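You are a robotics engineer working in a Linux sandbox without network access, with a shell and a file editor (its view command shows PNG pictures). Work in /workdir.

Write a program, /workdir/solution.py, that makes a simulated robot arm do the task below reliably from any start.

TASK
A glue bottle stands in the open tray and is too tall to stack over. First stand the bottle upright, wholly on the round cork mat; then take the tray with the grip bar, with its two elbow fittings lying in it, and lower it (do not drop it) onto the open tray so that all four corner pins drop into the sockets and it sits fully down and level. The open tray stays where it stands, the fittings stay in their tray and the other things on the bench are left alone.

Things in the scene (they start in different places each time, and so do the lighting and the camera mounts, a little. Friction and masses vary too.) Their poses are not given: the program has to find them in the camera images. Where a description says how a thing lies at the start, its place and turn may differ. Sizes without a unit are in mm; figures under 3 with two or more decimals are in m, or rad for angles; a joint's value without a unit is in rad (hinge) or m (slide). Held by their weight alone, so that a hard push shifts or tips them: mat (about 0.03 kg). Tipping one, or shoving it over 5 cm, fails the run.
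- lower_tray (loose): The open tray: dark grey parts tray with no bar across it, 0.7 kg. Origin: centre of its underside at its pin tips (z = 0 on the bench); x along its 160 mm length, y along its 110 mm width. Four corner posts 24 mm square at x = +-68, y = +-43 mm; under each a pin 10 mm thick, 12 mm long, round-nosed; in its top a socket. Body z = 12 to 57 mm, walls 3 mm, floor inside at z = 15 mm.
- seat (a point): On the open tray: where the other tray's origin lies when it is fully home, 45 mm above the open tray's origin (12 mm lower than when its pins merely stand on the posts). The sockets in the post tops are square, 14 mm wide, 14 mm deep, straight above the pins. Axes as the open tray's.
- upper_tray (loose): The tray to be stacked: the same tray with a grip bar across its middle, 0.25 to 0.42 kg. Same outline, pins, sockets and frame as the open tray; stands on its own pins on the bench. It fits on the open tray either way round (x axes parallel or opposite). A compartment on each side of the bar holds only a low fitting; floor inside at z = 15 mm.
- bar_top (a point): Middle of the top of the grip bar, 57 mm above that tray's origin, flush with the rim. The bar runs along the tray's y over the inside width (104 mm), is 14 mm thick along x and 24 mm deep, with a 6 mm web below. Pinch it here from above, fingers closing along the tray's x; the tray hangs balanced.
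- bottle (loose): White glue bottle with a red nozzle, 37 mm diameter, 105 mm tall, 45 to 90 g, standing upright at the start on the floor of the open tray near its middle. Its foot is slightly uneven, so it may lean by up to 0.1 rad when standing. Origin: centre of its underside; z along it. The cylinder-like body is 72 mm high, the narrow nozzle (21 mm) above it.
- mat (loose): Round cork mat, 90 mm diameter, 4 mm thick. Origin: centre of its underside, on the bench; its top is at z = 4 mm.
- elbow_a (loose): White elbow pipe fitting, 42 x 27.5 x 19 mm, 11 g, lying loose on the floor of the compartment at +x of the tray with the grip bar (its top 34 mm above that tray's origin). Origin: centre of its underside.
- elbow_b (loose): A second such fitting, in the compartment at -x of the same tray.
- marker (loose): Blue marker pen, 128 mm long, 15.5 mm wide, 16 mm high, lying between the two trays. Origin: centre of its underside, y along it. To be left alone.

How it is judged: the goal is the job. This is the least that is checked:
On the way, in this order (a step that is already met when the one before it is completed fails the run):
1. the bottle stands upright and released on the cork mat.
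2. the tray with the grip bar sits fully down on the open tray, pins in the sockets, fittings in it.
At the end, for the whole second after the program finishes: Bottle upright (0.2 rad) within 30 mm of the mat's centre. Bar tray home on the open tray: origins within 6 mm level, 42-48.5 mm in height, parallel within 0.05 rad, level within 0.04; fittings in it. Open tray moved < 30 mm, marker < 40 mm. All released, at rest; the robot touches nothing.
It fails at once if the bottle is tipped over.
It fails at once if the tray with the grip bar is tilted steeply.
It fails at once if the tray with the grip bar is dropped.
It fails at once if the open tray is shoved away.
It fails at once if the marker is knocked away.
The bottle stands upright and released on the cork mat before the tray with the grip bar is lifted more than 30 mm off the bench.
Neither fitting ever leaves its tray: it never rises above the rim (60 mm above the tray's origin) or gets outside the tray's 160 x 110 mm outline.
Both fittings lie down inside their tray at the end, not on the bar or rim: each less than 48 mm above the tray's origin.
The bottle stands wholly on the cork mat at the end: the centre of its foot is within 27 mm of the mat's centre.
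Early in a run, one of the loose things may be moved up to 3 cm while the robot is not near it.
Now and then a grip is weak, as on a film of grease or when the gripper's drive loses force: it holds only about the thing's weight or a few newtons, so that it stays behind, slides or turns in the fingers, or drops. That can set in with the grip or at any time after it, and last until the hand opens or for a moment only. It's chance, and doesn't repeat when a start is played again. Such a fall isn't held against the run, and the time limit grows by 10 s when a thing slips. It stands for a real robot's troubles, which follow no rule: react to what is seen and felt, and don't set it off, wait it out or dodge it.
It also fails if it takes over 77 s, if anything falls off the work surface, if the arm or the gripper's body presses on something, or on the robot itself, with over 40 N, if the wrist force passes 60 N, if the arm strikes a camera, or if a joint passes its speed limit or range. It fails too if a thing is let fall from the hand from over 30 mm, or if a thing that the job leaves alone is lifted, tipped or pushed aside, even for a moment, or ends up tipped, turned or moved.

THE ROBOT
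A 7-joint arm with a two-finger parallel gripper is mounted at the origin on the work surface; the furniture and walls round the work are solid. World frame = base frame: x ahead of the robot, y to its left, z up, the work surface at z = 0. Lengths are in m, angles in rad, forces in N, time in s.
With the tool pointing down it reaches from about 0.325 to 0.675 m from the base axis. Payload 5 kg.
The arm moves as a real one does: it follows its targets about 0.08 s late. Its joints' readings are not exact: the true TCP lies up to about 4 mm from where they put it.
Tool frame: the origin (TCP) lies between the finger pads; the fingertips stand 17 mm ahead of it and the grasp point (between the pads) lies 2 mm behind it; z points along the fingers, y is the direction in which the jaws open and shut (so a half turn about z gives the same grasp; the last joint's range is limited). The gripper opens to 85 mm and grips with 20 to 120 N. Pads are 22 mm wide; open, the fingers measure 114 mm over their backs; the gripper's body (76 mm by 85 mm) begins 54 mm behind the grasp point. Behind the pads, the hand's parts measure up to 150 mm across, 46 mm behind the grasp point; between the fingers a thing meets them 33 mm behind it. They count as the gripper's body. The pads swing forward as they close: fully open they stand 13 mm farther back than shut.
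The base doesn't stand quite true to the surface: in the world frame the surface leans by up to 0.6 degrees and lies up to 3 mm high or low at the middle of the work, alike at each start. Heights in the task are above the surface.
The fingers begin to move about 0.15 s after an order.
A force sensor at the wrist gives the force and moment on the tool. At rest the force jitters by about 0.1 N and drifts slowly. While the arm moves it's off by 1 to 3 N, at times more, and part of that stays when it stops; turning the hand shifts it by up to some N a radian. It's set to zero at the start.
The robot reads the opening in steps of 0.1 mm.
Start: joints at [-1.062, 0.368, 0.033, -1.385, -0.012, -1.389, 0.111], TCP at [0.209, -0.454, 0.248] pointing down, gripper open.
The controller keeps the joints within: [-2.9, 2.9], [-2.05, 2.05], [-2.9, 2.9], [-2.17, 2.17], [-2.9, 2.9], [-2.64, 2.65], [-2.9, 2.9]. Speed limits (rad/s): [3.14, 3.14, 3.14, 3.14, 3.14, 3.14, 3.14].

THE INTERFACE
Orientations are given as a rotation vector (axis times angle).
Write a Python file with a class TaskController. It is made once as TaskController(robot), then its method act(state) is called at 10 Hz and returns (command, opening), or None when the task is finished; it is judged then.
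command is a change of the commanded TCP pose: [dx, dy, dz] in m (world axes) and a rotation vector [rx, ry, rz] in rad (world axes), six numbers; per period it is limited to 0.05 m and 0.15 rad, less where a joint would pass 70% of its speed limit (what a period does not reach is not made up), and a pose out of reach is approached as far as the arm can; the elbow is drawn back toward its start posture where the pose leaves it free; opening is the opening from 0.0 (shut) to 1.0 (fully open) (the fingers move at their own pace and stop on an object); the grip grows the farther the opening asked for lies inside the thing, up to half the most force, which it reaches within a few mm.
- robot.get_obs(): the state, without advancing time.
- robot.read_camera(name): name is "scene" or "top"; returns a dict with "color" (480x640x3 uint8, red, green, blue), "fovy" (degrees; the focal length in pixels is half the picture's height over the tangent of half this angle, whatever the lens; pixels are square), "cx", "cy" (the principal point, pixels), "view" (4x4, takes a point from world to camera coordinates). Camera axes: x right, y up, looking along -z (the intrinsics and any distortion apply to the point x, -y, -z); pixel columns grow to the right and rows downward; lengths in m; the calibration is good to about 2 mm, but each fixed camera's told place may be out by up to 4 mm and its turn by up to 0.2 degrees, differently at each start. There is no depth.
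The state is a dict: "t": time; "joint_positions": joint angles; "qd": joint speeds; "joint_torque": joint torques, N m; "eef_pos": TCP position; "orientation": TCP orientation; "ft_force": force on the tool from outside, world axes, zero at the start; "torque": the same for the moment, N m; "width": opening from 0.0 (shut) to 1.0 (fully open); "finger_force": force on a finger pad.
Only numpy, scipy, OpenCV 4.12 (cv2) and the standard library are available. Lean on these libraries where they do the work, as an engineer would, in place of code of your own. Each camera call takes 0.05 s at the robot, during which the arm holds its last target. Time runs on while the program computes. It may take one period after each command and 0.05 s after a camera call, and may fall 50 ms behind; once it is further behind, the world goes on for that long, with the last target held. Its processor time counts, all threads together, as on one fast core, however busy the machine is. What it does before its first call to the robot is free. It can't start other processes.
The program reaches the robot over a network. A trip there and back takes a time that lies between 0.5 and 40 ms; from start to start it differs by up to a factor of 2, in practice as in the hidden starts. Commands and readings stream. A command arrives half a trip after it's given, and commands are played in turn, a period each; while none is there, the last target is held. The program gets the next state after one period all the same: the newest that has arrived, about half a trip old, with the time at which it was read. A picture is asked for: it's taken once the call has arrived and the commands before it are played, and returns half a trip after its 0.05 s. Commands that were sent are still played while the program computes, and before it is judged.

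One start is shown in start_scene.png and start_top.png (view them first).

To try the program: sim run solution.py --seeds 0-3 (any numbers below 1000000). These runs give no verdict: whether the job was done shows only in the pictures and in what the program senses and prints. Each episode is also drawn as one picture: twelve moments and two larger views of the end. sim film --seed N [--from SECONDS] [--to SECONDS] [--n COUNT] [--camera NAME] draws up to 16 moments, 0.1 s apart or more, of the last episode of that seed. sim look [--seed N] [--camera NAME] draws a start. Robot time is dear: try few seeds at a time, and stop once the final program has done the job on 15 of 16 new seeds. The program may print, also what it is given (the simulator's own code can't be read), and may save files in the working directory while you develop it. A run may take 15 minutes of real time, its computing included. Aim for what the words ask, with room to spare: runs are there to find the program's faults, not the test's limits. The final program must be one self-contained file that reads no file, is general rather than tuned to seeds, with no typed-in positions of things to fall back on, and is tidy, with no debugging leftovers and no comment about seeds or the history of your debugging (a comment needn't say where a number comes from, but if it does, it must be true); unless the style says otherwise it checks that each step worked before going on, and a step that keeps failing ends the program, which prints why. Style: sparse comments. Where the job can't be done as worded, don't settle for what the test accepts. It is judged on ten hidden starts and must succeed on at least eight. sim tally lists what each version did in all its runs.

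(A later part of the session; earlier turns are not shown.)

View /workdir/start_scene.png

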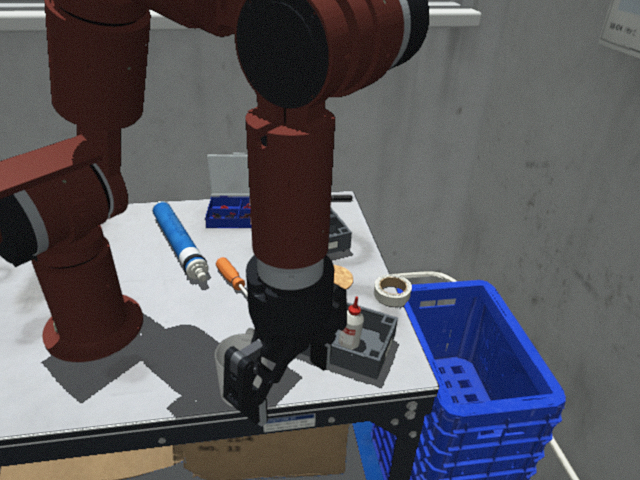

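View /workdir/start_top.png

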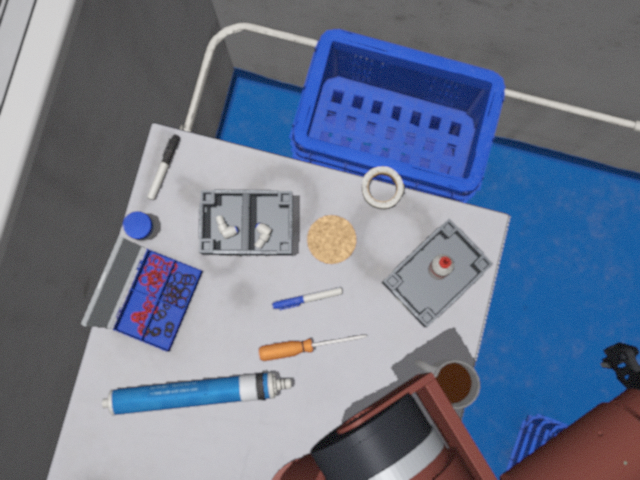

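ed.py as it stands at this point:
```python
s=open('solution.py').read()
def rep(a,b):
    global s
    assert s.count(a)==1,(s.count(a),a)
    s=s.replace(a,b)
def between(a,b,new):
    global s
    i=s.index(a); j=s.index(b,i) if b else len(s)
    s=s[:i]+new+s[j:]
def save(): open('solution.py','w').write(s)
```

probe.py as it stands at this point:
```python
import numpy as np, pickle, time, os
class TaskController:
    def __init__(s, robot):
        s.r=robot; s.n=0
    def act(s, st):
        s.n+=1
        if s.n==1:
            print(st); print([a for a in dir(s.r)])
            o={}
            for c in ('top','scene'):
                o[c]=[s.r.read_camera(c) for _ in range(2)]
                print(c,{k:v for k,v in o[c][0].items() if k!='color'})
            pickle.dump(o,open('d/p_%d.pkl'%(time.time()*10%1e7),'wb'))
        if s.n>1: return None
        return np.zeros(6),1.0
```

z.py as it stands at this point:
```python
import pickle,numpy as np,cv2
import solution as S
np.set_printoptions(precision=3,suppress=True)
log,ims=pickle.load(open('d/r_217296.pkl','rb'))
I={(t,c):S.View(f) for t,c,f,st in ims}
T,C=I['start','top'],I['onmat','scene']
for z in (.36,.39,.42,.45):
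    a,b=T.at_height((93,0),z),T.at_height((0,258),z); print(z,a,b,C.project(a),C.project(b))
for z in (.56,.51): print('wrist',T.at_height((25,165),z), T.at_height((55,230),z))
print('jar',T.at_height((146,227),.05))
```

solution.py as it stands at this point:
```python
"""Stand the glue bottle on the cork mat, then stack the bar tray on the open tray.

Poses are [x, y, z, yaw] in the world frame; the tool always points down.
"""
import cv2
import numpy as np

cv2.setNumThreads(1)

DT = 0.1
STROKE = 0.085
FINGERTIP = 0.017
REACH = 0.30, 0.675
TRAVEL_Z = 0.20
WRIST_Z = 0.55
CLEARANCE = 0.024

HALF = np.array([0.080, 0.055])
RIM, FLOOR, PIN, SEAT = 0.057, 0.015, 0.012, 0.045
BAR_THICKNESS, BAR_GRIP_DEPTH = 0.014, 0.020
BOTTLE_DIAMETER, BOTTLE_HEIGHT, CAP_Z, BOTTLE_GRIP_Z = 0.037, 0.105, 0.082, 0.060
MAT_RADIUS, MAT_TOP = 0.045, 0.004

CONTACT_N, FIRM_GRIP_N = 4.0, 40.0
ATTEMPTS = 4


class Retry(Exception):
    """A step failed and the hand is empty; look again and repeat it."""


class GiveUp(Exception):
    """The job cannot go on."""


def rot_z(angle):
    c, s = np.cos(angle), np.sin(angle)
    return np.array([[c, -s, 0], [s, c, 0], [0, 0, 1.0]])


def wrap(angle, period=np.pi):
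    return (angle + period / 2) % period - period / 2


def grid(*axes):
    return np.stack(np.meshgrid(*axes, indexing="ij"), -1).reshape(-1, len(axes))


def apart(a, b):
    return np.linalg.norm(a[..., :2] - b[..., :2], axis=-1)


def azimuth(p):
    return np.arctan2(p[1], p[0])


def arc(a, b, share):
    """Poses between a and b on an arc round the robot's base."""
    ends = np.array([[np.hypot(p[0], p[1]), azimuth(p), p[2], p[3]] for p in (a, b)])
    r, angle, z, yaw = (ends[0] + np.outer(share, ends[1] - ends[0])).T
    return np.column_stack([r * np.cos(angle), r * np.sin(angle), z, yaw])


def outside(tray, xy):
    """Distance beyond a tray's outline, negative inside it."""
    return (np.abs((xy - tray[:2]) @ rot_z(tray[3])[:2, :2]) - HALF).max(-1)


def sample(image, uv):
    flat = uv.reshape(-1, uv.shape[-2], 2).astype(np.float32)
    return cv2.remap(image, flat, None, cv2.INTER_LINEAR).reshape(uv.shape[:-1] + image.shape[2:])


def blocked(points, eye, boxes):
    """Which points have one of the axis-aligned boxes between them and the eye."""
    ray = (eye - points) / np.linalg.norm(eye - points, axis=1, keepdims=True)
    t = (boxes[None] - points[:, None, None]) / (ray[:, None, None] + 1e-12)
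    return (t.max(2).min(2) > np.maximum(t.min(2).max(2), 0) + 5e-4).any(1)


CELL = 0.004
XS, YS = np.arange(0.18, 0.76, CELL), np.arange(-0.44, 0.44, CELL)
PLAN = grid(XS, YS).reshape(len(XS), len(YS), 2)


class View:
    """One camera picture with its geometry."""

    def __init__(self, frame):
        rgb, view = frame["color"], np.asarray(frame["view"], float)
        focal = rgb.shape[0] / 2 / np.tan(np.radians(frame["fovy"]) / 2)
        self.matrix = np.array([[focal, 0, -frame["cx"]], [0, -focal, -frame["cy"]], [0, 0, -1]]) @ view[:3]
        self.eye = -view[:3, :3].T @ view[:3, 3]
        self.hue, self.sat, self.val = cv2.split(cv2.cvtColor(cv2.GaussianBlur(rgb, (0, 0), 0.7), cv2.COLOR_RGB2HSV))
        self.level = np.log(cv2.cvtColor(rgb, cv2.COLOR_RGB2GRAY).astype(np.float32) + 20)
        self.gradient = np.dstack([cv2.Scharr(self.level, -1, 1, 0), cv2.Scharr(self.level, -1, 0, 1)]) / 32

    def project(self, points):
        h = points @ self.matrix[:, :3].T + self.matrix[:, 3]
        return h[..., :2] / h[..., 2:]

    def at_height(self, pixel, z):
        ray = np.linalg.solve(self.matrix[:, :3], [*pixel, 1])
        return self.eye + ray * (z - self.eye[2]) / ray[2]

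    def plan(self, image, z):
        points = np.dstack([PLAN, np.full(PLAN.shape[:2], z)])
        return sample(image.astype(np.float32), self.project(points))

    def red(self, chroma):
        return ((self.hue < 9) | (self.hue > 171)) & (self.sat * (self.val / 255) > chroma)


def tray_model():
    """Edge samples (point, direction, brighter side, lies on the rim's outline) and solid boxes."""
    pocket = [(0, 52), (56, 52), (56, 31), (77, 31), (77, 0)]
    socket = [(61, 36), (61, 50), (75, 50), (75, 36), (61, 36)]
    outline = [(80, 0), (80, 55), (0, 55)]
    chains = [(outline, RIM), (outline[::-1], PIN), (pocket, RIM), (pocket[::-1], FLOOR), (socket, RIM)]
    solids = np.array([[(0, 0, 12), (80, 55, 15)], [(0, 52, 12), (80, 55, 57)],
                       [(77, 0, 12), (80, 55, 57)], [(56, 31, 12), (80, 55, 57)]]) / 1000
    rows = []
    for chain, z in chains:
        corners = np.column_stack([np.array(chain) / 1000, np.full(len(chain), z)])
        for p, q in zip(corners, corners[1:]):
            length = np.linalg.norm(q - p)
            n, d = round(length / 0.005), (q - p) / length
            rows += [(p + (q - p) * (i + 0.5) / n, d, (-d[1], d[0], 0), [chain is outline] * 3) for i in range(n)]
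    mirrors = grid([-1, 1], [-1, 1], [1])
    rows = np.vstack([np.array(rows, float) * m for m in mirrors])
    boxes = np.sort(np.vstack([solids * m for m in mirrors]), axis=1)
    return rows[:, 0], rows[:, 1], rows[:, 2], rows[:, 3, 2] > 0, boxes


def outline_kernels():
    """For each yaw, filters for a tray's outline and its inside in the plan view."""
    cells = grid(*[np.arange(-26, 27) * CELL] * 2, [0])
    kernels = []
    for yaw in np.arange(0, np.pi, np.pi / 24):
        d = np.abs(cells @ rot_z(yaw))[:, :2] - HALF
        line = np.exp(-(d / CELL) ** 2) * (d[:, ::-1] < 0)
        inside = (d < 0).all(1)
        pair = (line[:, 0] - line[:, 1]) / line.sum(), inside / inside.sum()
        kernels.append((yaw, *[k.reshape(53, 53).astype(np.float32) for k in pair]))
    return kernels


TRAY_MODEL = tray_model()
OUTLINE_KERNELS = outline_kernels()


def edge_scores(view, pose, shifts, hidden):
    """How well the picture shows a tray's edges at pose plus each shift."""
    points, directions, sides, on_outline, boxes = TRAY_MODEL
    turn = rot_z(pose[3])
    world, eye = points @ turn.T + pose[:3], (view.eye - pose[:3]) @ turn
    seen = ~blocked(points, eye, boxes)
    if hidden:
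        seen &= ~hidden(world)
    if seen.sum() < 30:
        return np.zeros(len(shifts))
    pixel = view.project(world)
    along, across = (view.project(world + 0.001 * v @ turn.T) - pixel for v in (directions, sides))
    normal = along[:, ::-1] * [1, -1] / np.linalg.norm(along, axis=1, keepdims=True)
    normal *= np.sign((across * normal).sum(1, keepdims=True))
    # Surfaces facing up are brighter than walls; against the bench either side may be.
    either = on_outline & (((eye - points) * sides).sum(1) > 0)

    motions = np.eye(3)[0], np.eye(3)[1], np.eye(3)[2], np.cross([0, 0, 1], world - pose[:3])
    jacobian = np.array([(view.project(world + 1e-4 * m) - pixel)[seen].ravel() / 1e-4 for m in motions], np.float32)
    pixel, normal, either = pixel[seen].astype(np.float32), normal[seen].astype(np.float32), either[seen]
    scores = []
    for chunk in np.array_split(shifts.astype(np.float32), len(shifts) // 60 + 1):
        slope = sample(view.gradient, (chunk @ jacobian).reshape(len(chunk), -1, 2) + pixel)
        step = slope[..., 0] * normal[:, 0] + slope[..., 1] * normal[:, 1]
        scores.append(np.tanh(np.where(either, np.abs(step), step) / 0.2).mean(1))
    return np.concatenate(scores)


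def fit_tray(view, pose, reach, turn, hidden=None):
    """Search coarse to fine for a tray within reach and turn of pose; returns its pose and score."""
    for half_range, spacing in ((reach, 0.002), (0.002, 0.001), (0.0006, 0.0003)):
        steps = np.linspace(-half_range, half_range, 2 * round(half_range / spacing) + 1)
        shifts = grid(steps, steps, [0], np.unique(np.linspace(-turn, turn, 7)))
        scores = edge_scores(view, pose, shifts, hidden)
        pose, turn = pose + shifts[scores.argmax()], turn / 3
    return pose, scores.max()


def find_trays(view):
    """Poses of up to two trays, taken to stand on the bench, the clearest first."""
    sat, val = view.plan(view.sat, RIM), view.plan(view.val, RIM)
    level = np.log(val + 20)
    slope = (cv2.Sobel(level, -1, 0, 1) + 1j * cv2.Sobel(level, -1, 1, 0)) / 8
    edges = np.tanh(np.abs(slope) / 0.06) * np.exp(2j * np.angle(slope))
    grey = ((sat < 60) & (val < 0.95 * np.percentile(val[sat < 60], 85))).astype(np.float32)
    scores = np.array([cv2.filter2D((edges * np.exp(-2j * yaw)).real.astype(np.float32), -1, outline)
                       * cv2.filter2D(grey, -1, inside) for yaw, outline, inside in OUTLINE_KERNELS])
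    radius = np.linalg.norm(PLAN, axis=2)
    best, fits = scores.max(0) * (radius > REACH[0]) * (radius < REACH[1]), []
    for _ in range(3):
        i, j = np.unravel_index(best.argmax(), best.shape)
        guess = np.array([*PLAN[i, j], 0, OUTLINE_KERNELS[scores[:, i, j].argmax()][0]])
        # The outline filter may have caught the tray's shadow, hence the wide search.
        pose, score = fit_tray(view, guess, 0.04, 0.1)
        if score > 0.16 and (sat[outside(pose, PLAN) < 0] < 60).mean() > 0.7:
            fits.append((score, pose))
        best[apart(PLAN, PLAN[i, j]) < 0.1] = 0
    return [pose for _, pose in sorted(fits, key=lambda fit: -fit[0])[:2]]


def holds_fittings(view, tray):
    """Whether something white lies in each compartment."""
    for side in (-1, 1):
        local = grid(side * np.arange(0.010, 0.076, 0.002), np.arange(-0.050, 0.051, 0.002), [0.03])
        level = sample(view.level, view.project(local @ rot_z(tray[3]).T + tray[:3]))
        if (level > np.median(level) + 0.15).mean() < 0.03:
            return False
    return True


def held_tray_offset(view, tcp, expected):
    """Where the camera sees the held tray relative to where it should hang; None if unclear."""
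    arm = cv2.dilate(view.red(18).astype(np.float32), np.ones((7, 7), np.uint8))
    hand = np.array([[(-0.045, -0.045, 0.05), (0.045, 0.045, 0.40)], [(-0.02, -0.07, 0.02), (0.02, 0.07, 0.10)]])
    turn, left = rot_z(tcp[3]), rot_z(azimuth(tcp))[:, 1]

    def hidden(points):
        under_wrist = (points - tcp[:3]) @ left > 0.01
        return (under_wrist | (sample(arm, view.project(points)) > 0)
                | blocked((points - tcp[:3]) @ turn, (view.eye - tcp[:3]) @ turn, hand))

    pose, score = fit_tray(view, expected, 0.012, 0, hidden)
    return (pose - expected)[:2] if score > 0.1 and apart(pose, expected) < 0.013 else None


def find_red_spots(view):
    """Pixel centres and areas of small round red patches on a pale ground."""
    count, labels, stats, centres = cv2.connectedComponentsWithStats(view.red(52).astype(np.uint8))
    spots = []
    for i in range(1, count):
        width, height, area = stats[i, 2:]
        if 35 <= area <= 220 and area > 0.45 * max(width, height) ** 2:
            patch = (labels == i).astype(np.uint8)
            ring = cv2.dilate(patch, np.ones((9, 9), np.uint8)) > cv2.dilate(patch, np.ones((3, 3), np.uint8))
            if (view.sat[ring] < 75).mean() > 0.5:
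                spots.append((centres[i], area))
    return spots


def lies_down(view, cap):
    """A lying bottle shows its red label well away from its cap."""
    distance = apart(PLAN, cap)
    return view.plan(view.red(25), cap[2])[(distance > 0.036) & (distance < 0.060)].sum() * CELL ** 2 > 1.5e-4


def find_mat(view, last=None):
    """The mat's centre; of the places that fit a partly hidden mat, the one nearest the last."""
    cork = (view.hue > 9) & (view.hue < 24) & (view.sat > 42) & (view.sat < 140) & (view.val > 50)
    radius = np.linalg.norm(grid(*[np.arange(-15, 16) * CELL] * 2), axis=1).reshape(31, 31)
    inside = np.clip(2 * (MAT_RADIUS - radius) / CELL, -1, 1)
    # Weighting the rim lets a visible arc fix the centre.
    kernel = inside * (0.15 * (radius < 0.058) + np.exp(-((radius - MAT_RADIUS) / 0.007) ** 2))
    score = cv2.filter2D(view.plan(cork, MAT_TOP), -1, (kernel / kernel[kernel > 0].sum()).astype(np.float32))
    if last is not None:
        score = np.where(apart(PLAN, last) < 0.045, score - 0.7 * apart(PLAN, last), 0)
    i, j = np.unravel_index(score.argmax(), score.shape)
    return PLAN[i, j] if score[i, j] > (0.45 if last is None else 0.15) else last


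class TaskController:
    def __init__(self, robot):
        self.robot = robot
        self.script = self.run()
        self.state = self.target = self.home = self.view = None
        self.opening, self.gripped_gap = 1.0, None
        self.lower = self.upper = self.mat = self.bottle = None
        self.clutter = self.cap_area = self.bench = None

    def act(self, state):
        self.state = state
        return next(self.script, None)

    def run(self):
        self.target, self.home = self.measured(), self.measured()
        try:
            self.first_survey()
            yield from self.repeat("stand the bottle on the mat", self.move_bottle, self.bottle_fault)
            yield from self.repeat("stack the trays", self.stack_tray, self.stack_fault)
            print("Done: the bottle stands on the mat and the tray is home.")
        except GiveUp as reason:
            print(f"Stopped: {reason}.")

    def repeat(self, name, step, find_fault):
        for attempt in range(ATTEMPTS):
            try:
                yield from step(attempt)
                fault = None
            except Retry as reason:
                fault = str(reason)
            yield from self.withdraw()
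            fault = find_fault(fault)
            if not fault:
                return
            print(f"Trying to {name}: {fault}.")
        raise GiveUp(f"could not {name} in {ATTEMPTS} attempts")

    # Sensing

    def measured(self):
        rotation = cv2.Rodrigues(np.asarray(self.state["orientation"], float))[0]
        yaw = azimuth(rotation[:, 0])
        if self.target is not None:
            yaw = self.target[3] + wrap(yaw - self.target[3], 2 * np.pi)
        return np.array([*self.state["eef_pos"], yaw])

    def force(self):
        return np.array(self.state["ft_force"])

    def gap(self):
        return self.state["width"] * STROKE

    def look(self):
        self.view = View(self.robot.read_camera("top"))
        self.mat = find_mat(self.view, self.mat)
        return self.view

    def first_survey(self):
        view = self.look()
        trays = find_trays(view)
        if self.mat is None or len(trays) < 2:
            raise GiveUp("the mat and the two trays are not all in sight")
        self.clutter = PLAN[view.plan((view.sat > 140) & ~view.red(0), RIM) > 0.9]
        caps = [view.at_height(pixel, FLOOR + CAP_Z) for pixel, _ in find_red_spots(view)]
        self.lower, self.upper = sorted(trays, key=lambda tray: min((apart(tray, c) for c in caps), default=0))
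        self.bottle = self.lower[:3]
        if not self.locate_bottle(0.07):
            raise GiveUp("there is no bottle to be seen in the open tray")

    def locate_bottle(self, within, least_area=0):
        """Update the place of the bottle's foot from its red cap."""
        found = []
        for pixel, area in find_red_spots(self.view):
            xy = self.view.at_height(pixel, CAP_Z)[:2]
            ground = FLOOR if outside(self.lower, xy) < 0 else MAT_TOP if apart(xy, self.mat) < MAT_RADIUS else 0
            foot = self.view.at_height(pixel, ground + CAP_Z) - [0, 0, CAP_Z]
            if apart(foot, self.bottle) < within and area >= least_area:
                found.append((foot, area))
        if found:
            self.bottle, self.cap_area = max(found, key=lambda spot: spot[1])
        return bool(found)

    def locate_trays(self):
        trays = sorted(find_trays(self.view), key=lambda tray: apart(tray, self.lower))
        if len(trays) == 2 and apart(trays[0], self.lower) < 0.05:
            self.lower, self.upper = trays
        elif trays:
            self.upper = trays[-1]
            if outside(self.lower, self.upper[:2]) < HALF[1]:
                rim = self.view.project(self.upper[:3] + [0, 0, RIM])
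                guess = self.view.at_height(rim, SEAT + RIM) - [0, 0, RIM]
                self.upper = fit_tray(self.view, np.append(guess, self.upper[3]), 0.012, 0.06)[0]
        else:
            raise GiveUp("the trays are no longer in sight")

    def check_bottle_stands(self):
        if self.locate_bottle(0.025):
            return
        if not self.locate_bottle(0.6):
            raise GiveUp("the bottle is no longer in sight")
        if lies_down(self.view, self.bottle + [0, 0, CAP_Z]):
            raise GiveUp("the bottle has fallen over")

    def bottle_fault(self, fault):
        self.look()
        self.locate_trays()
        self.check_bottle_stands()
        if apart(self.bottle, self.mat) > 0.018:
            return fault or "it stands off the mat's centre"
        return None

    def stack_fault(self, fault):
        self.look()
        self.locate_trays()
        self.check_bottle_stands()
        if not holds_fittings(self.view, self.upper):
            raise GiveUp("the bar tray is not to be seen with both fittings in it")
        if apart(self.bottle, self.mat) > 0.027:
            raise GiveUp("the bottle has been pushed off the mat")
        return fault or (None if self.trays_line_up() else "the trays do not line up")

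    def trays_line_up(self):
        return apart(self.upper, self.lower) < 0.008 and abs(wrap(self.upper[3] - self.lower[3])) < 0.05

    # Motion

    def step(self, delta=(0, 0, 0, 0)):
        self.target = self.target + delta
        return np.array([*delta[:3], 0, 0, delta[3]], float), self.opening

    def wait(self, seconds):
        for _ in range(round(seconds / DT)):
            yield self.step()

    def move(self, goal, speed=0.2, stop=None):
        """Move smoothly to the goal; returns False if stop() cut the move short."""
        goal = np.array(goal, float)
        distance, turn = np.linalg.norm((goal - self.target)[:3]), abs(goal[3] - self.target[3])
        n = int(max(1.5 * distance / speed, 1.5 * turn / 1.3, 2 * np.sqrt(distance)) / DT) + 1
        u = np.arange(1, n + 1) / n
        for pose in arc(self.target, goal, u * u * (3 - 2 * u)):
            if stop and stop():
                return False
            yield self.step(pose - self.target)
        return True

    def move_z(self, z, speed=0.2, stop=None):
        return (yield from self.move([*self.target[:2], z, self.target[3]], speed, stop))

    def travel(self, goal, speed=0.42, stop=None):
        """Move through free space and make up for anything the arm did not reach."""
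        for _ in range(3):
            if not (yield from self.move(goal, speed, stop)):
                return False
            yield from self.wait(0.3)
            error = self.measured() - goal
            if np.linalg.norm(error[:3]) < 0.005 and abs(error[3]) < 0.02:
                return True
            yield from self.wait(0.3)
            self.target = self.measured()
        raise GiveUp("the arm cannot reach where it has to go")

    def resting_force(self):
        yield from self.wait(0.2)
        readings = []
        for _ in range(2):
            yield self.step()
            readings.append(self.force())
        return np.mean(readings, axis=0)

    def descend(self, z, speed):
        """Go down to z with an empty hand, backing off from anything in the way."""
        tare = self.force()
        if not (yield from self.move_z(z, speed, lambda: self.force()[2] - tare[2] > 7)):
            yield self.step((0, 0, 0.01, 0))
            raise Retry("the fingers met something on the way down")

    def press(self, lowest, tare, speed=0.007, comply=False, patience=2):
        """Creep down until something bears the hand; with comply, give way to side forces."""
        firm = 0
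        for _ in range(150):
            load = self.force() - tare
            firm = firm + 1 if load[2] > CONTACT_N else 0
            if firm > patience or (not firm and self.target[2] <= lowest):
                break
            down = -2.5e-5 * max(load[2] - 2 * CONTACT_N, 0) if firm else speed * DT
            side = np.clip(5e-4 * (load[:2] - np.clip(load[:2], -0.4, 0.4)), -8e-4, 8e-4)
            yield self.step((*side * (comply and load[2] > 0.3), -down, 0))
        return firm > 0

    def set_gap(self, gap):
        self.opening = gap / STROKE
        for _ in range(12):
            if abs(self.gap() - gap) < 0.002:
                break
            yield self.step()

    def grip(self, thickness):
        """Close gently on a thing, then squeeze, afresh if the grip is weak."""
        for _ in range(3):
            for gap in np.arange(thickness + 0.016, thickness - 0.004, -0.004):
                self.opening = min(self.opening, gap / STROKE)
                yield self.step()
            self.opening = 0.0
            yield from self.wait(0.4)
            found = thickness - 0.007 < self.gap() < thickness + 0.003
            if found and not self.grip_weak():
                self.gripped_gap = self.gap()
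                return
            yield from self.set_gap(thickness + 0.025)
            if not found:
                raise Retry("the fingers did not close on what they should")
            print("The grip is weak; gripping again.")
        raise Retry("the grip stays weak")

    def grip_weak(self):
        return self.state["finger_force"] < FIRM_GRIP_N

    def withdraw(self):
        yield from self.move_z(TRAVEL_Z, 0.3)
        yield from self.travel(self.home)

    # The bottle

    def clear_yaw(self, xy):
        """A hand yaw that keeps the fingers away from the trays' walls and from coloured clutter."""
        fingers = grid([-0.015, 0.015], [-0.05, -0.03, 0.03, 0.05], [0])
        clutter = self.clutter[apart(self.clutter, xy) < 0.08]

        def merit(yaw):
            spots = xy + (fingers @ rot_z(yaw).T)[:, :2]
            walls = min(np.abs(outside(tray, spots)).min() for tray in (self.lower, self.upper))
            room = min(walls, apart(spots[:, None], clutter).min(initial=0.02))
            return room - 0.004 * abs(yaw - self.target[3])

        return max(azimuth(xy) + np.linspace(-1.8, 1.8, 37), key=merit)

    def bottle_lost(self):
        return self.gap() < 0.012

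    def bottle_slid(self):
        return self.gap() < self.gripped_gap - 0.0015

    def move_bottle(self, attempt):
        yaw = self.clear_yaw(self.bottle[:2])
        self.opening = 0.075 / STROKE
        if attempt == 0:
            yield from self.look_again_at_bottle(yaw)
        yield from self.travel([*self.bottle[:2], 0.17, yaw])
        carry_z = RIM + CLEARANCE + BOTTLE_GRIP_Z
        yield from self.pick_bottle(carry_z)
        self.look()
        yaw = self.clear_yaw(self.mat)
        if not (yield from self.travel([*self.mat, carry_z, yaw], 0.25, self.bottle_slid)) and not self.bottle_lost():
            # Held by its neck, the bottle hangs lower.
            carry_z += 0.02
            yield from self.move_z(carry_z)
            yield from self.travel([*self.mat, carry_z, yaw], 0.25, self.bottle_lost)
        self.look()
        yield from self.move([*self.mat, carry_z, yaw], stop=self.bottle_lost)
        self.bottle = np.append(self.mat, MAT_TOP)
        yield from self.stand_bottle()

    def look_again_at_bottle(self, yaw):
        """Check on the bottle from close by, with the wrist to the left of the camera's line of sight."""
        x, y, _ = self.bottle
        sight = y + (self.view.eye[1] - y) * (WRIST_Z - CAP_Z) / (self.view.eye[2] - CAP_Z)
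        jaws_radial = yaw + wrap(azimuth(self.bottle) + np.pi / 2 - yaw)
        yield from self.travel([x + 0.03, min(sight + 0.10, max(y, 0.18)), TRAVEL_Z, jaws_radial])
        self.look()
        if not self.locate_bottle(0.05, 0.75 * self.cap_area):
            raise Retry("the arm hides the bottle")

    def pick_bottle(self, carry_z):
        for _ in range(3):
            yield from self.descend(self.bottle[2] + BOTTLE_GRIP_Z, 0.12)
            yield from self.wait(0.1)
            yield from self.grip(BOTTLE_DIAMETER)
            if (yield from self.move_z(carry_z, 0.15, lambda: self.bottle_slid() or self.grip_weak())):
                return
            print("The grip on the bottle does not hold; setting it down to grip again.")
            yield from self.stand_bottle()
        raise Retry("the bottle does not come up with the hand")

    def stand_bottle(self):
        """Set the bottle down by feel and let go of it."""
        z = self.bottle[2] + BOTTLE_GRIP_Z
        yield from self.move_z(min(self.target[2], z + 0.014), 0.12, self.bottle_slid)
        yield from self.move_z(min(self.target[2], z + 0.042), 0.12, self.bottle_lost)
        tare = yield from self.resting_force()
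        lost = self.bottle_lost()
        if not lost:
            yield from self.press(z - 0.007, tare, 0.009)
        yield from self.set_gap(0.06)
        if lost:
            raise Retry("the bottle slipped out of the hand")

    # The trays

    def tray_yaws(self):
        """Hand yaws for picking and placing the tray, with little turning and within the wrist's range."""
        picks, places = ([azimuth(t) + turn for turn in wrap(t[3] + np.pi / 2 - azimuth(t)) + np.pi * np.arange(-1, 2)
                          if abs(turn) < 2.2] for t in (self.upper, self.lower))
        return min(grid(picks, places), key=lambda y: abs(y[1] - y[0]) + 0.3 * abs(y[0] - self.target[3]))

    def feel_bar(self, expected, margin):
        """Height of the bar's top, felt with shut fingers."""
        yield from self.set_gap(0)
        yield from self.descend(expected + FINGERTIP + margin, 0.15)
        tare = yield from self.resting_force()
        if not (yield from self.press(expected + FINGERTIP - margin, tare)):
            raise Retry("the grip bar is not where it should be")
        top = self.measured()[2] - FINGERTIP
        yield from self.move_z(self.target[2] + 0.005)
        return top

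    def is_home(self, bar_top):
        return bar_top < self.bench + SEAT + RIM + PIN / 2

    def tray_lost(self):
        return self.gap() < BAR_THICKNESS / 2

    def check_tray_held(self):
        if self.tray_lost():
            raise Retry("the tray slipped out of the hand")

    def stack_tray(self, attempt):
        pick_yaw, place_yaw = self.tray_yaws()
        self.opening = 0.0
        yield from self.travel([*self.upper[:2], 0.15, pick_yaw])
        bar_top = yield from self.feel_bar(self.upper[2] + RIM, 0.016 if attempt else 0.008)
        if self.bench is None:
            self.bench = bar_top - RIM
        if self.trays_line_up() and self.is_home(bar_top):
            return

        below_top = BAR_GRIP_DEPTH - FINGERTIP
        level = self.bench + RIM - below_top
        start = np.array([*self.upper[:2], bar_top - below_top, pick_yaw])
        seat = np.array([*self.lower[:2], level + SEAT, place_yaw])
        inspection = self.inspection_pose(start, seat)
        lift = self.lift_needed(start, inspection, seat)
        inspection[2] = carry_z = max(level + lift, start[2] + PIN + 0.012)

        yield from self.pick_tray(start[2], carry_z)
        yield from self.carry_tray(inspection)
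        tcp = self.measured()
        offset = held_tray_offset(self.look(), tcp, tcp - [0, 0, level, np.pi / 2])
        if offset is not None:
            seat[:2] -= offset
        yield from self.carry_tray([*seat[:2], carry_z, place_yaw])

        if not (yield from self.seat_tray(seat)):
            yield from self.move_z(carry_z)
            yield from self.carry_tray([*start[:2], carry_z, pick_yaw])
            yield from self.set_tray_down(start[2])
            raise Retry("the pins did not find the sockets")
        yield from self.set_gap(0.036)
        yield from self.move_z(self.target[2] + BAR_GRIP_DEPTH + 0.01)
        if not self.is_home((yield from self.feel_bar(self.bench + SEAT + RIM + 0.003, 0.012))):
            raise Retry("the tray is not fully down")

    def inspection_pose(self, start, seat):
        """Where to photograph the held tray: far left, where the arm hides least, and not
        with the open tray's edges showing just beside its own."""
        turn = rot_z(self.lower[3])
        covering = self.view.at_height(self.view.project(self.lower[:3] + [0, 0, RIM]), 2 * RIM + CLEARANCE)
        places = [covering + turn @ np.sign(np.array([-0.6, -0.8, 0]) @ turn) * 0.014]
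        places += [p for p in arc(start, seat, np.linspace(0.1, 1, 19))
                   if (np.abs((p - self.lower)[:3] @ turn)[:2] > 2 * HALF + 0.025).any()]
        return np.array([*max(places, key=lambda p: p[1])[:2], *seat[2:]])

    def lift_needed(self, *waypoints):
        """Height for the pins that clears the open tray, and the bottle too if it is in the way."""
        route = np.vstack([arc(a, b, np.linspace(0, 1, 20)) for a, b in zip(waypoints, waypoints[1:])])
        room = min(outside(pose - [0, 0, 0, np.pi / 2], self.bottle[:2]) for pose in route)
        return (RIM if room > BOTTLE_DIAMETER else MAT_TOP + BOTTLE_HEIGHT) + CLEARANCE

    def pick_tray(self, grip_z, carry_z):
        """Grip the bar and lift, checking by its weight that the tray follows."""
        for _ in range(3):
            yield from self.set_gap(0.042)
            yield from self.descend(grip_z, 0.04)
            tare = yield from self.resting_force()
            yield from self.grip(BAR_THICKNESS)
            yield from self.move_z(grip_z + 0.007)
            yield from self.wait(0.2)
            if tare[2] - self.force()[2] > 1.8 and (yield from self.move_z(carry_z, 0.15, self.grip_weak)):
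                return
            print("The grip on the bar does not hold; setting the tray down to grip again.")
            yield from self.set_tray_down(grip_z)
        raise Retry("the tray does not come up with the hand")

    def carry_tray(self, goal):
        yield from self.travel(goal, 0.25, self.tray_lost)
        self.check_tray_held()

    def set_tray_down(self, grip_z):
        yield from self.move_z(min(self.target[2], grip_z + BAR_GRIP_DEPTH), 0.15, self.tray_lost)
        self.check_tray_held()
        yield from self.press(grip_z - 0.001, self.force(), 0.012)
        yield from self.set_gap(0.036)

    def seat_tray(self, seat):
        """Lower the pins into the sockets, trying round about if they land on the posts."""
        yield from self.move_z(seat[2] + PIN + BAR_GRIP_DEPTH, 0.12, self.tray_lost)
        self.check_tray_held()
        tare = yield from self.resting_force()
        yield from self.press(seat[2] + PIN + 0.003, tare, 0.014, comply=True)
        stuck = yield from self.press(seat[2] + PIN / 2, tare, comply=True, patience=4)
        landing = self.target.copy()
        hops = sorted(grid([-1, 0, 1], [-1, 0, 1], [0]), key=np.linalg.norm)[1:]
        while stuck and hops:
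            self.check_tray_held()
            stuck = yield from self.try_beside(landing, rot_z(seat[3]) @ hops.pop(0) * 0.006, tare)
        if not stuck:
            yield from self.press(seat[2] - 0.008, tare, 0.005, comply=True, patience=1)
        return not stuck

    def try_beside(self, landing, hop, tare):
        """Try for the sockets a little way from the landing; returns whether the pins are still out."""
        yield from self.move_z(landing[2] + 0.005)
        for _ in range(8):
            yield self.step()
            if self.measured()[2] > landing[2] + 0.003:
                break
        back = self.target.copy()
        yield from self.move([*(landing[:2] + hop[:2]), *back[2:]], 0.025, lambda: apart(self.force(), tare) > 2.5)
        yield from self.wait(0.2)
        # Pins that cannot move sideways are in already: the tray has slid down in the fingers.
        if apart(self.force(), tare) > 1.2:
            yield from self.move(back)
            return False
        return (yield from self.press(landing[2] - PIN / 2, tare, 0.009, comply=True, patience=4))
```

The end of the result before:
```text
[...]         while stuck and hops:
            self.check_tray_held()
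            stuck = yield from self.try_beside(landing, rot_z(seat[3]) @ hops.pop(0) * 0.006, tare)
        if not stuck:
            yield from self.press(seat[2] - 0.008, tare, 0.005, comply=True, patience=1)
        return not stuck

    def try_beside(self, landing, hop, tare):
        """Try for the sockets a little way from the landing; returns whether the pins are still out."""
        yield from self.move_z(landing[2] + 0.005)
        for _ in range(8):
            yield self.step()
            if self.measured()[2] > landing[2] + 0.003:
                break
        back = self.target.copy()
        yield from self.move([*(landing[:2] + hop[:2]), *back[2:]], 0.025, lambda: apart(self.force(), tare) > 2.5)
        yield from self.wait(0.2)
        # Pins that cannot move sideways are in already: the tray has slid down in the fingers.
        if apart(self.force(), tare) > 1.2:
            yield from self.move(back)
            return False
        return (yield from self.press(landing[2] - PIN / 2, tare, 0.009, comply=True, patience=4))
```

```bash
cd /workdir; python3 - <<'E'
from ed import *
rep("yield from self.move_z(self.target[2] + BAR_GRIP_DEPTH + 0.01)","yield from self.move_z(seat[2] + BAR_GRIP_DEPTH + PIN + 0.005)")
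rep("def feel_bar(self, expected, margin):","def feel_bar(self, expected, margin, speed=0.15):")
rep("self.descend(expected + FINGERTIP + margin, 0.15)","self.descend(expected + FINGERTIP + margin, speed)")
rep('''        bar_top = yield from self.feel_bar(self.upper[2] + RIM, 0.016 if attempt else 0.008)
''','''        # After a failed attempt the tray may be resting on something.
        margin, speed = (0.016, 0.05) if attempt else (0.008, 0.15)
        bar_top = yield from self.feel_bar(self.upper[2] + RIM, margin, speed)
''')
rep("motions = np.eye(3)[0], np.eye(3)[1], np.eye(3)[2], np.cross","motions = *np.eye(3), np.cross")
save()
E
sed -i 's/def feel_bar(s,e,m):/def feel_bar(s,*a):/; s/feel_bar(e,m)/feel_bar(*a)/' wrap.txt
sim run solution.py --seeds 2000-2003; sim run solution.py --seeds 2004-2007
```

```text
seed 2000: ran (43.29 s, 1.45 s of it while the program computed)
  peaks (forces smoothed over 0.04 s; joint_speed as a share of its limit): {'wrist_N': 13.35, 'joint_speed': 0.56}
  printed:
    Done: the bottle stands on the mat and the tray is home.
seed 2001: ran (43.22 s, 1.55 s of it while the program computed)
  peaks (forces smoothed over 0.04 s; joint_speed as a share of its limit): {'wrist_N': 24.69, 'joint_speed': 0.49}
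  printed:
    Done: the bottle stands on the mat and the tray is home.
seed 2002: ran (43.66 s, 1.25 s of it while the program computed)
  peaks (forces smoothed over 0.04 s; joint_speed as a share of its limit): {'wrist_N': 19.1, 'joint_speed': 0.52}
  printed:
    Done: the bottle stands on the mat and the tray is home.
seed 2003: ran (43.64 s, 1.38 s of it while the program computed)
  peaks (forces smoothed over 0.04 s; joint_speed as a share of its limit): {'wrist_N': 17.33, 'joint_speed': 0.62}
  printed:
    Done: the bottle stands on the mat and the tray is home.
seed 2000 drawn, picture: /workdir/pics/film_18_2000.png
seed 2001 drawn, picture: /workdir/pics/film_18_2001.png
seed 2002 drawn, picture: /workdir/pics/film_18_2002.png
seed 2003 drawn, picture: /workdir/pics/film_18_2003.png
4 run
seed 2004: ran (42.94 s, 1.12 s of it while the program computed)
  peaks (forces smoothed over 0.04 s; joint_speed as a share of its limit): {'wrist_N': 21.44, 'joint_speed': 0.57}
  printed:
    Done: the bottle stands on the mat and the tray is home.
seed 2005: ran (48.57 s, 1.2 s of it while the program computed)
  peaks (forces smoothed over 0.04 s; joint_speed as a share of its limit): {'wrist_N': 33.59, 'joint_speed': 0.37}
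  printed:
    Trying to stand the bottle on the mat: the arm hides the bottle.
    Done: the bottle stands on the mat and the tray is home.
seed 2006: ran (2.07 s, 0.72 s of it while the program computed)
  peaks (forces smoothed over 0.04 s; joint_speed as a share of its limit): {'wrist_N': 0.02, 'joint_speed': 0.0}
  printed:
    Stopped: there is no bottle to be seen in the open tray.
seed 2007: ran (44.16 s, 0.92 s of it while the program computed)
  peaks (forces smoothed over 0.04 s; joint_speed as a share of its limit): {'wrist_N': 23.29, 'joint_speed': 0.29}
  printed:
    Done: the bottle stands on the mat and the tray is home.
seed 2004 drawn, picture: /workdir/pics/film_22_2004.png
seed 2005 drawn, picture: /workdir/pics/film_22_2005.png
seed 2007 drawn, picture: /workdir/pics/film_22_2007.png
4 run
```

```bash
cd /workdir; sim run probe.py --seeds 2005-2006 >/dev/null; cat > z.py <<'E'
import pickle,glob,numpy as np,cv2
import solution as S
np.set_printoptions(precision=3,suppress=True,linewidth=200)
out=[]
for fn in sorted(glob.glob('d/p_*'))[2:]:
    f=pickle.load(open(fn,'rb'))['top'][0]; v=S.View(f)
    print(fn,S.find_trays(v),S.find_red_spots(v),S.find_mat(v))
    im=f['color'][130:350,140:540,::-1].copy(); m=im.copy(); m[v.red(52)[130:350,140:540]]=(0,255,0)
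    out.append(cv2.resize(np.hstack([im,m]),None,fx=2.4,fy=2.4,interpolation=cv2.INTER_CUBIC))
cv2.imwrite('z.png',np.vstack(out))
E
python3 z.py; sim film --seed 2005 --from 0 --to 1 --n 1 >/dev/null
```

View /workdir/z.png

View /workdir/pics/film_22_2005.png

```text
d/p_2200359.pkl [array([0.506, 0.169, 0.   , 1.451]), array([ 0.403, -0.12 ,  0.   ,  1.242])] [(array([202.729, 192.542]), np.int32(118))] [0.472 0.024]
d/p_2200360.pkl [array([0.526, 0.062, 0.   , 2.345]), array([ 0.411, -0.16 ,  0.   ,  0.763])] [] [0.58  0.188]
```

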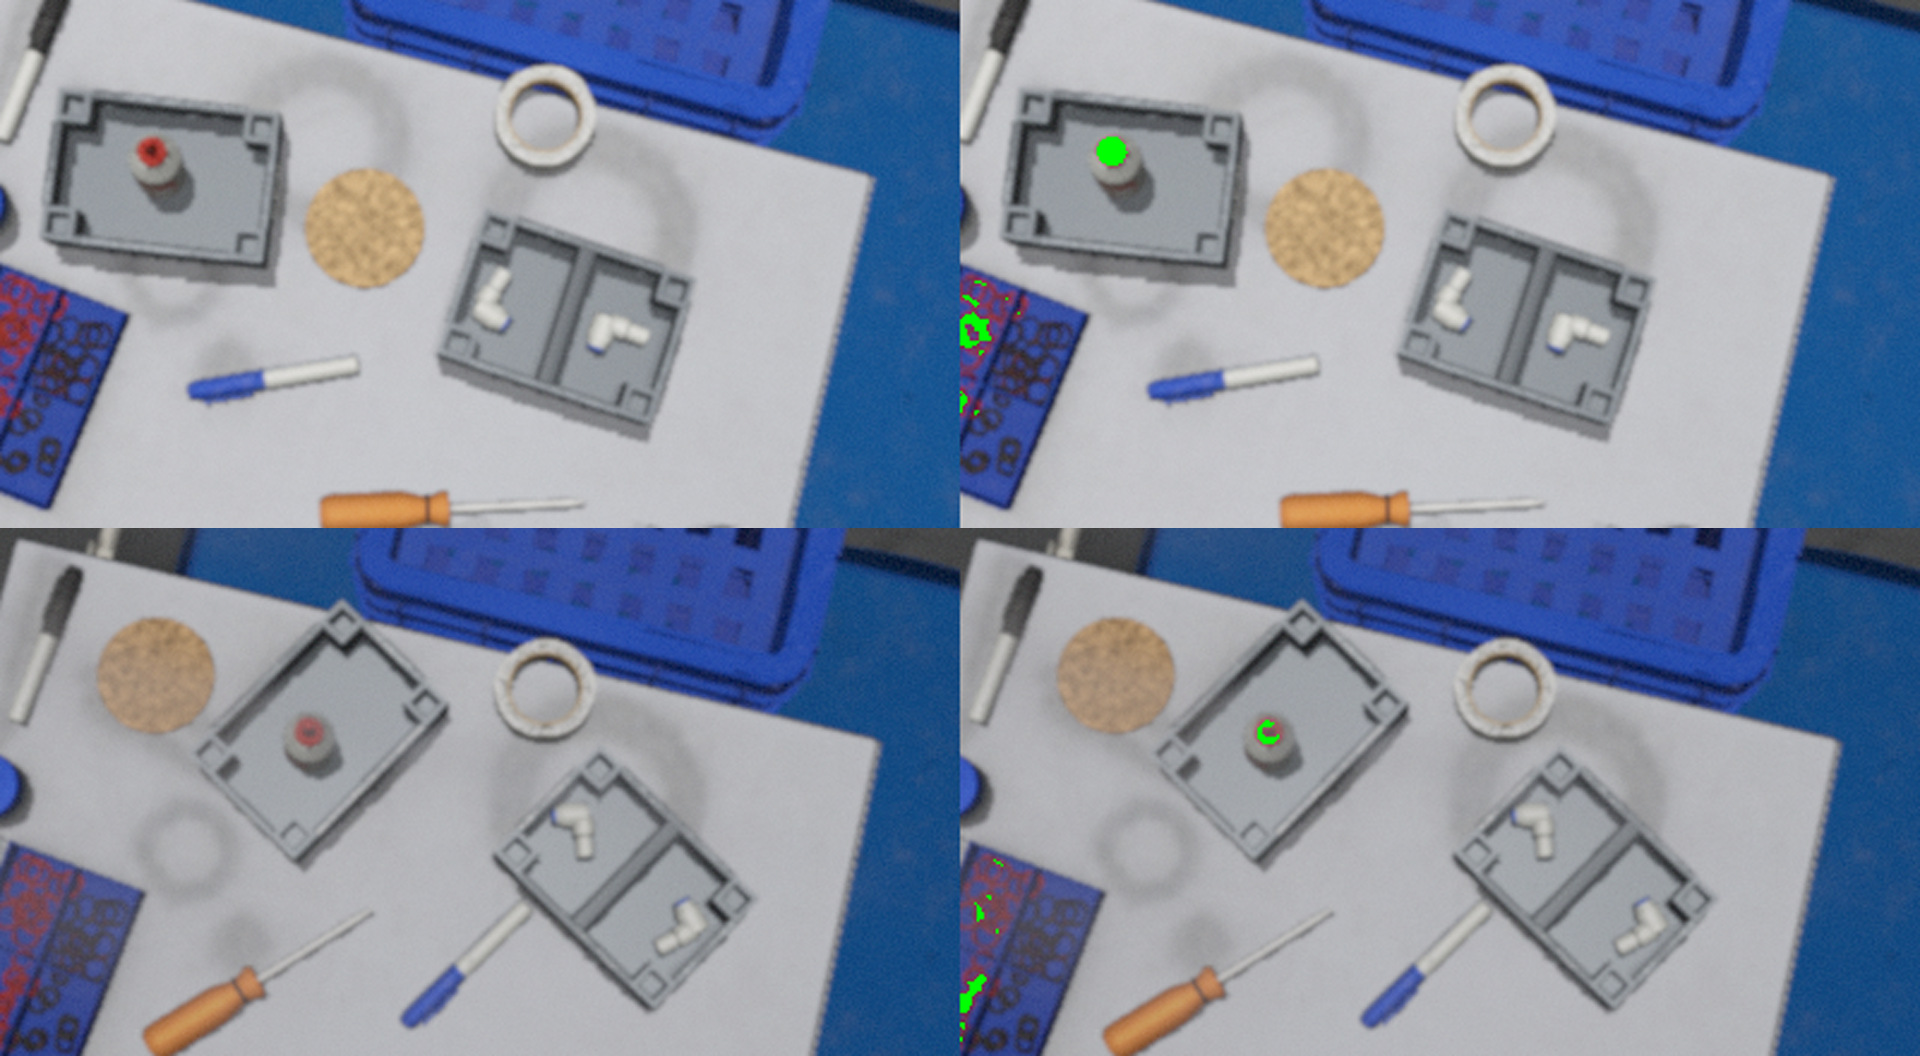

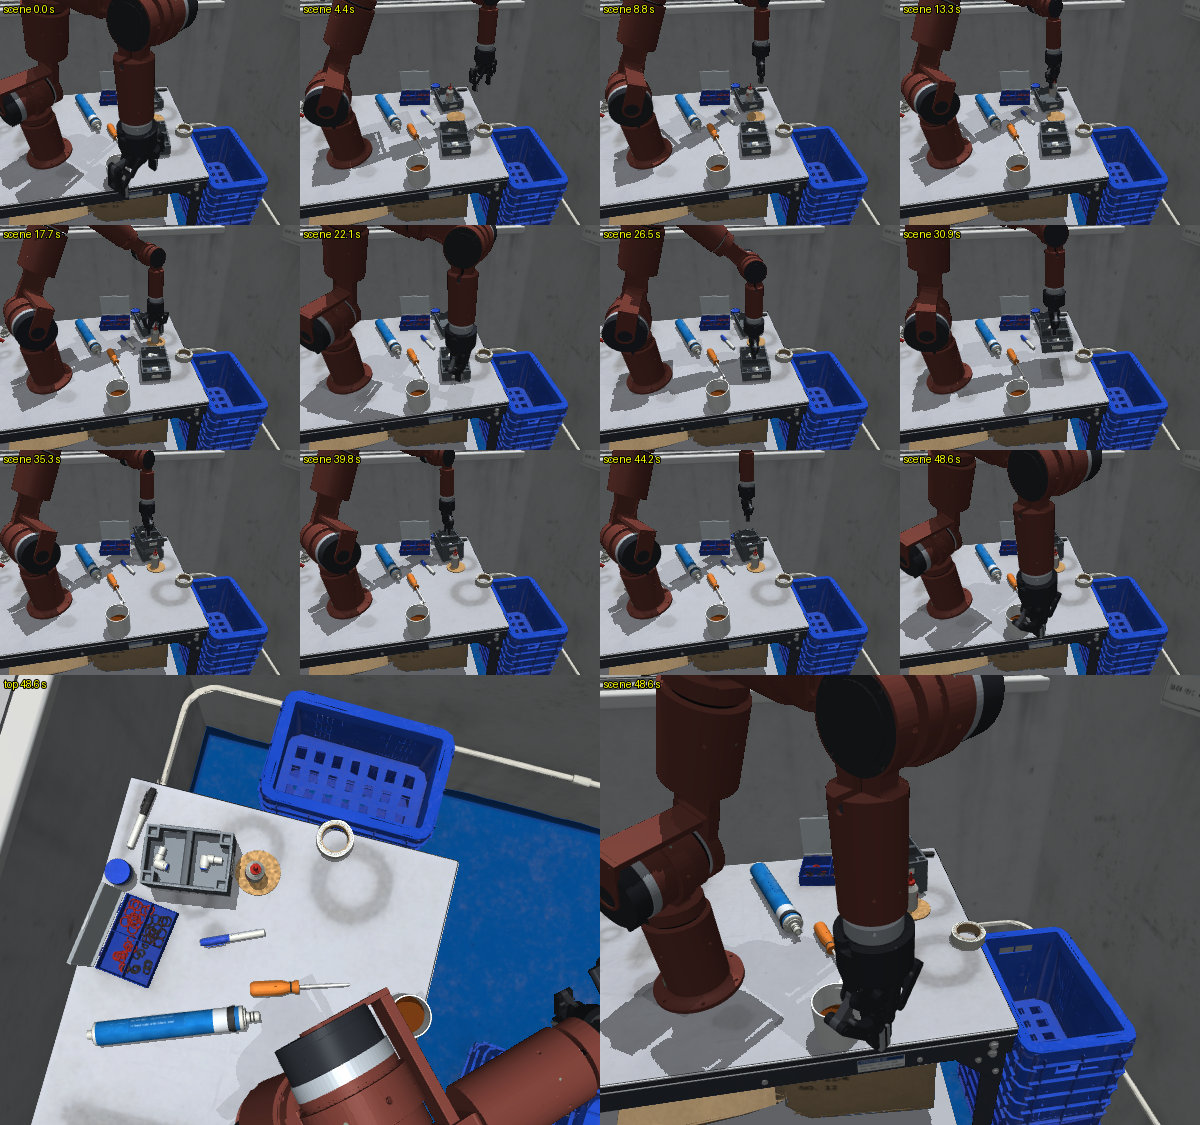

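```bash
cd /workdir; python3 - <<'E'
from ed import *
between("    def red(self, chroma):","def tray_model","\n")
rep('''        self.level = np.log(cv2''','''        self.redness = (((self.hue < 9) | (self.hue > 171)) * (self.sat / 255) * self.val).astype(np.float32)
        self.level = np.log(cv2''')
rep("view.red(18).astype(np.float32)","(view.redness > 18).astype(np.float32)")
rep("view.red(25)","view.redness > 25")
rep("~view.red(0)","(view.redness == 0)")
between("def find_red_spots","def lies_down",'''def find_red_spots(view):
    """Pixel centres and areas of small round red patches on a pale ground."""
    smooth = cv2.GaussianBlur(view.redness, (0, 0), 2.5)
    peaks = (smooth == cv2.dilate(smooth, np.ones((15, 15), np.uint8))) & (smooth > 18)
    spots = []
    for row, col in np.argwhere(peaks[15:-15, 15:-15]):
        window = np.s_[row:row + 31, col:col + 31]
        # Glare pales the cap, so the threshold follows the patch's own peak.
        red = view.redness[window] > 0.6 * smooth[row + 15, col + 15]
        _, labels, stats, centres = cv2.connectedComponentsWithStats(red.astype(np.uint8))
        i = labels[13:18, 13:18].max()
        width, height, area = stats[i, 2:]
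        if 45 <= area <= 220 and area > 0.45 * max(width, height) ** 2:
            patch = (labels == i).astype(np.uint8)
            ring = cv2.dilate(patch, np.ones((9, 9), np.uint8)) > cv2.dilate(patch, np.ones((3, 3), np.uint8))
            if (view.sat[window][ring] < 75).mean() > 0.5:
                spots.append((centres[i] + (col, row), area))
    return spots


''')
rep("(view.sat > 42)","(view.sat > 32)")
rep("max(y, 0.18)","max(y, 0.22)")
save()
E
sed -n 88,104p solution.py
cat > st.py <<'E'
import pickle,sys,glob,time,numpy as np,cv2
import solution as S
from multiprocessing import Pool
frs=[pickle.load(open(fn,'rb'))['top'][0] for fn in sorted(glob.glob('d/p_*'))]
for n in ['start_top.png']+sorted(glob.glob('L/*.png')): frs.append(dict(frs[0],color=cv2.imread(n)[...,::-1].copy()))
def det(f):
    class R:
        def read_camera(s,n): return f
    c=S.TaskController(R())
    try: c.first_survey()
    except S.GiveUp as e: return str(e)
    return c.lower,c.upper,c.bottle,c.mat,c.cap_area,len(S.find_red_spots(c.view))
def job(k):
    f=frs[k]; b=det(f); rng=np.random.default_rng(k); o=['%d area %s n %s'%(k,*b[4:]) if not isinstance(b,str) else b]
    for g,a,tint in ((1,.35,(1,1,1)),(.55,0,(1,1,1)),(.8,.25,(1.06,1,.92)),(1.2,.15,(.93,1,1.06))):
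        im=(f['color']*g*(1-a)+a*200)*tint+rng.normal(0,1.7,f['color'].shape)
        r=det(dict(f,color=im.clip(0,255).astype(np.uint8)))
        o.append(r[:28] if isinstance(r,str) else ' '.join('%.0f'%(1000*S.apart(x,y)) for x,y in zip(r[:4],b[:4]))+' n%d'%r[5])
    return ' | '.join(o)
with Pool(4) as p: print('\n'.join(p.map(job,range(len(frs)))))
E
python3 st.py
cat > z.py <<'E'
import pickle,glob,numpy as np,time
import solution as S
for fn in sorted(glob.glob('d/r_*.pkl')):
  log,ims=pickle.load(open(fn,'rb'))
  print(' '.join('%.0f:%s'%(st['t'],[(*[int(x) for x in p],int(a)) for p,a in S.find_red_spots(S.View(f))]) for t,c,f,st in ims[:8] if c=='top').replace(', ',','))
E
python3 z.py
```

```text

    def __init__(self, frame):
        rgb, view = frame["color"], np.asarray(frame["view"], float)
        focal = rgb.shape[0] / 2 / np.tan(np.radians(frame["fovy"]) / 2)
        self.matrix = np.array([[focal, 0, -frame["cx"]], [0, -focal, -frame["cy"]], [0, 0, -1]]) @ view[:3]
        self.eye = -view[:3, :3].T @ view[:3, 3]
        self.hue, self.sat, self.val = cv2.split(cv2.cvtColor(cv2.GaussianBlur(rgb, (0, 0), 0.7), cv2.COLOR_RGB2HSV))
        self.redness = (((self.hue < 9) | (self.hue > 171)) * (self.sat / 255) * self.val).astype(np.float32)
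        self.level = np.log(cv2.cvtColor(rgb, cv2.COLOR_RGB2GRAY).astype(np.float32) + 20)
        self.gradient = np.dstack([cv2.Scharr(self.level, -1, 1, 0), cv2.Scharr(self.level, -1, 0, 1)]) / 32

    def project(self, points):
        h = points @ self.matrix[:, :3].T + self.matrix[:, 3]
        return h[..., :2] / h[..., 2:]

    def at_height(self, pixel, z):
        ray = np.linalg.solve(self.matrix[:, :3], [*pixel, 1])
0 area 112 n 1 | 0 0 0 4 n2 | 0 0 0 0 n1 | the mat and the two trays ar | 0 0 0 4 n1
1 area 108 n 1 | the mat and the two trays ar | 0 0 0 0 n1 | 0 0 0 4 n2 | 0 0 0 0 n1
2 area 117 n 1 | 0 0 0 0 n2 | 0 0 0 0 n1 | 0 0 0 0 n1 | 0 0 0 0 n1
3 area 113 n 1 | 0 1 0 0 n1 | 0 1 0 0 n1 | 0 1 0 567 n1 | 0 1 1 0 n1
4 area 106 n 1 | 0 0 0 0 n2 | 0 0 0 0 n1 | 0 0 0 0 n1 | 0 0 0 0 n1
5 area 113 n 1 | the mat and the two trays ar | 0 0 0 0 n1 | the mat and the two trays ar | 0 0 0 0 n1
6 area 108 n 1 | the mat and the two trays ar | 0 0 0 0 n1 | the mat and the two trays ar | 0 0 0 0 n1
7 area 101 n 1 | the mat and the two trays ar | 0 0 0 0 n1 | the mat and the two trays ar | the mat and the two trays ar
8 area 108 n 1 | the mat and the two trays ar | 0 0 0 0 n1 | the mat and the two trays ar | the mat and the two trays ar
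9 area 102 n 1 | the mat and the two trays ar | 0 0 0 0 n1 | 0 0 0 0 n2 | 0 0 0 4 n1
10 area 105 n 1 | the mat and the two trays ar | 0 0 0 0 n1 | the mat and the two trays ar | 0 0 0 0 n1
11 area 104 n 1 | the mat and the two trays ar | 0 0 0 0 n1 | 0 0 0 0 n2 | 0 0 0 0 n1
12 area 110 n 1 | the mat and the two trays ar | 0 0 0 0 n1 | the mat and the two trays ar | 0 0 0 0 n1
13 area 112 n 1 | the mat and the two trays ar | 0 0 0 0 n1 | the mat and the two trays ar | 0 0 0 0 n1
14 area 114 n 1 | 0 0 0 0 n2 | 0 0 0 0 n1 | 0 0 0 0 n1 | 0 0 0 0 n1
15 area 103 n 1 | the mat and the two trays ar | 0 1 0 0 n1 | the mat and the two trays ar | the mat and the two trays ar
16 area 107 n 1 | the mat and the two trays ar | 0 0 0 0 n1 | the mat and the two trays ar | 0 0 0 0 n1
17 area 109 n 1 | the mat and the two trays ar | 0 0 0 0 n1 | 0 0 0 4 n1 | 0 0 0 0 n1
18 area 106 n 1 | the mat and the two trays ar | 0 0 0 0 n1 | the mat and the two trays ar | the mat and the two trays ar
19 area 106 n 1 | the mat and the two trays ar | 0 0 0 0 n1 | the mat and the two trays ar | 0 0 0 0 n1
20 area 111 n 1 | 0 0 0 0 n2 | 0 0 0 0 n1 | 0 0 0 0 n1 | 0 0 0 0 n1
21 area 115 n 1 | the mat and the two trays ar | 0 0 0 0 n1 | the mat and the two trays ar | 0 0 0 0 n1
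22 area 100 n 1 | the mat and the two trays ar | 0 0 0 0 n1 | the mat and the two trays ar | 0 0 0 0 n1
23 area 104 n 1 | the mat and the two trays ar | 0 0 0 0 n1 | the mat and the two trays ar | 0 0 0 0 n1
24 area 106 n 1 | the mat and the two trays ar | 0 0 0 0 n1 | the mat and the two trays ar | 0 0 0 4 n1
0:[(246,264,108)] 5:[] 8:[] 9:[]
0:[(222,226,104)] 3:[(222,226,99)] 10:[(222,230,104)] 17:[(199,183,159)] 18:[] 26:[(284,161,105)] 37:[] 53:[(284,161,105)]
0:[(427,264,112)] 3:[(427,264,114)] 7:[] 9:[] 17:[(265,149,111)] 32:[] 46:[(265,149,111)]
0:[(279,236,104)] 3:[(279,236,98)] 7:[] 8:[] 16:[(186,206,111)] 29:[(186,206,109)] 43:[(186,206,111)] 56:[(276,171,155)]
0:[(433,256,105)] 4:[(433,256,104)] 9:[] 12:[(148,130,197)] 19:[(189,202,102)] 31:[(190,204,58)] 44:[(189,202,106)]
0:[(295,216,113)] 4:[(295,216,111)] 9:[] 10:[] 17:[(246,168,116)] 24:[] 24:[] 32:[(237,167,120)]
0:[(391,282,108)] 3:[(391,282,106)] 7:[] 9:[] 16:[(286,191,100)] 28:[(286,191,100)] 43:[(286,191,100)]
0:[(285,229,101)] 4:[(285,229,100)] 13:[(284,230,102)] 19:[(277,182,148)] 21:[] 28:[(230,197,103)] 40:[(297,197,163)] 51:[(230,197,102)]
0:[(437,271,114)] 3:[(437,271,108)] 7:[] 10:[(222,120,165)] 17:[(235,192,111)] 39:[(235,192,111)] 50:[(235,192,111)] 63:[(235,192,111)]
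0:[(285,229,101)] 4:[(285,229,100)] 9:[(280,181,161)] 10:[] 17:[(230,196,104)] 29:[(297,197,163)] 48:[(230,196,104)]
```

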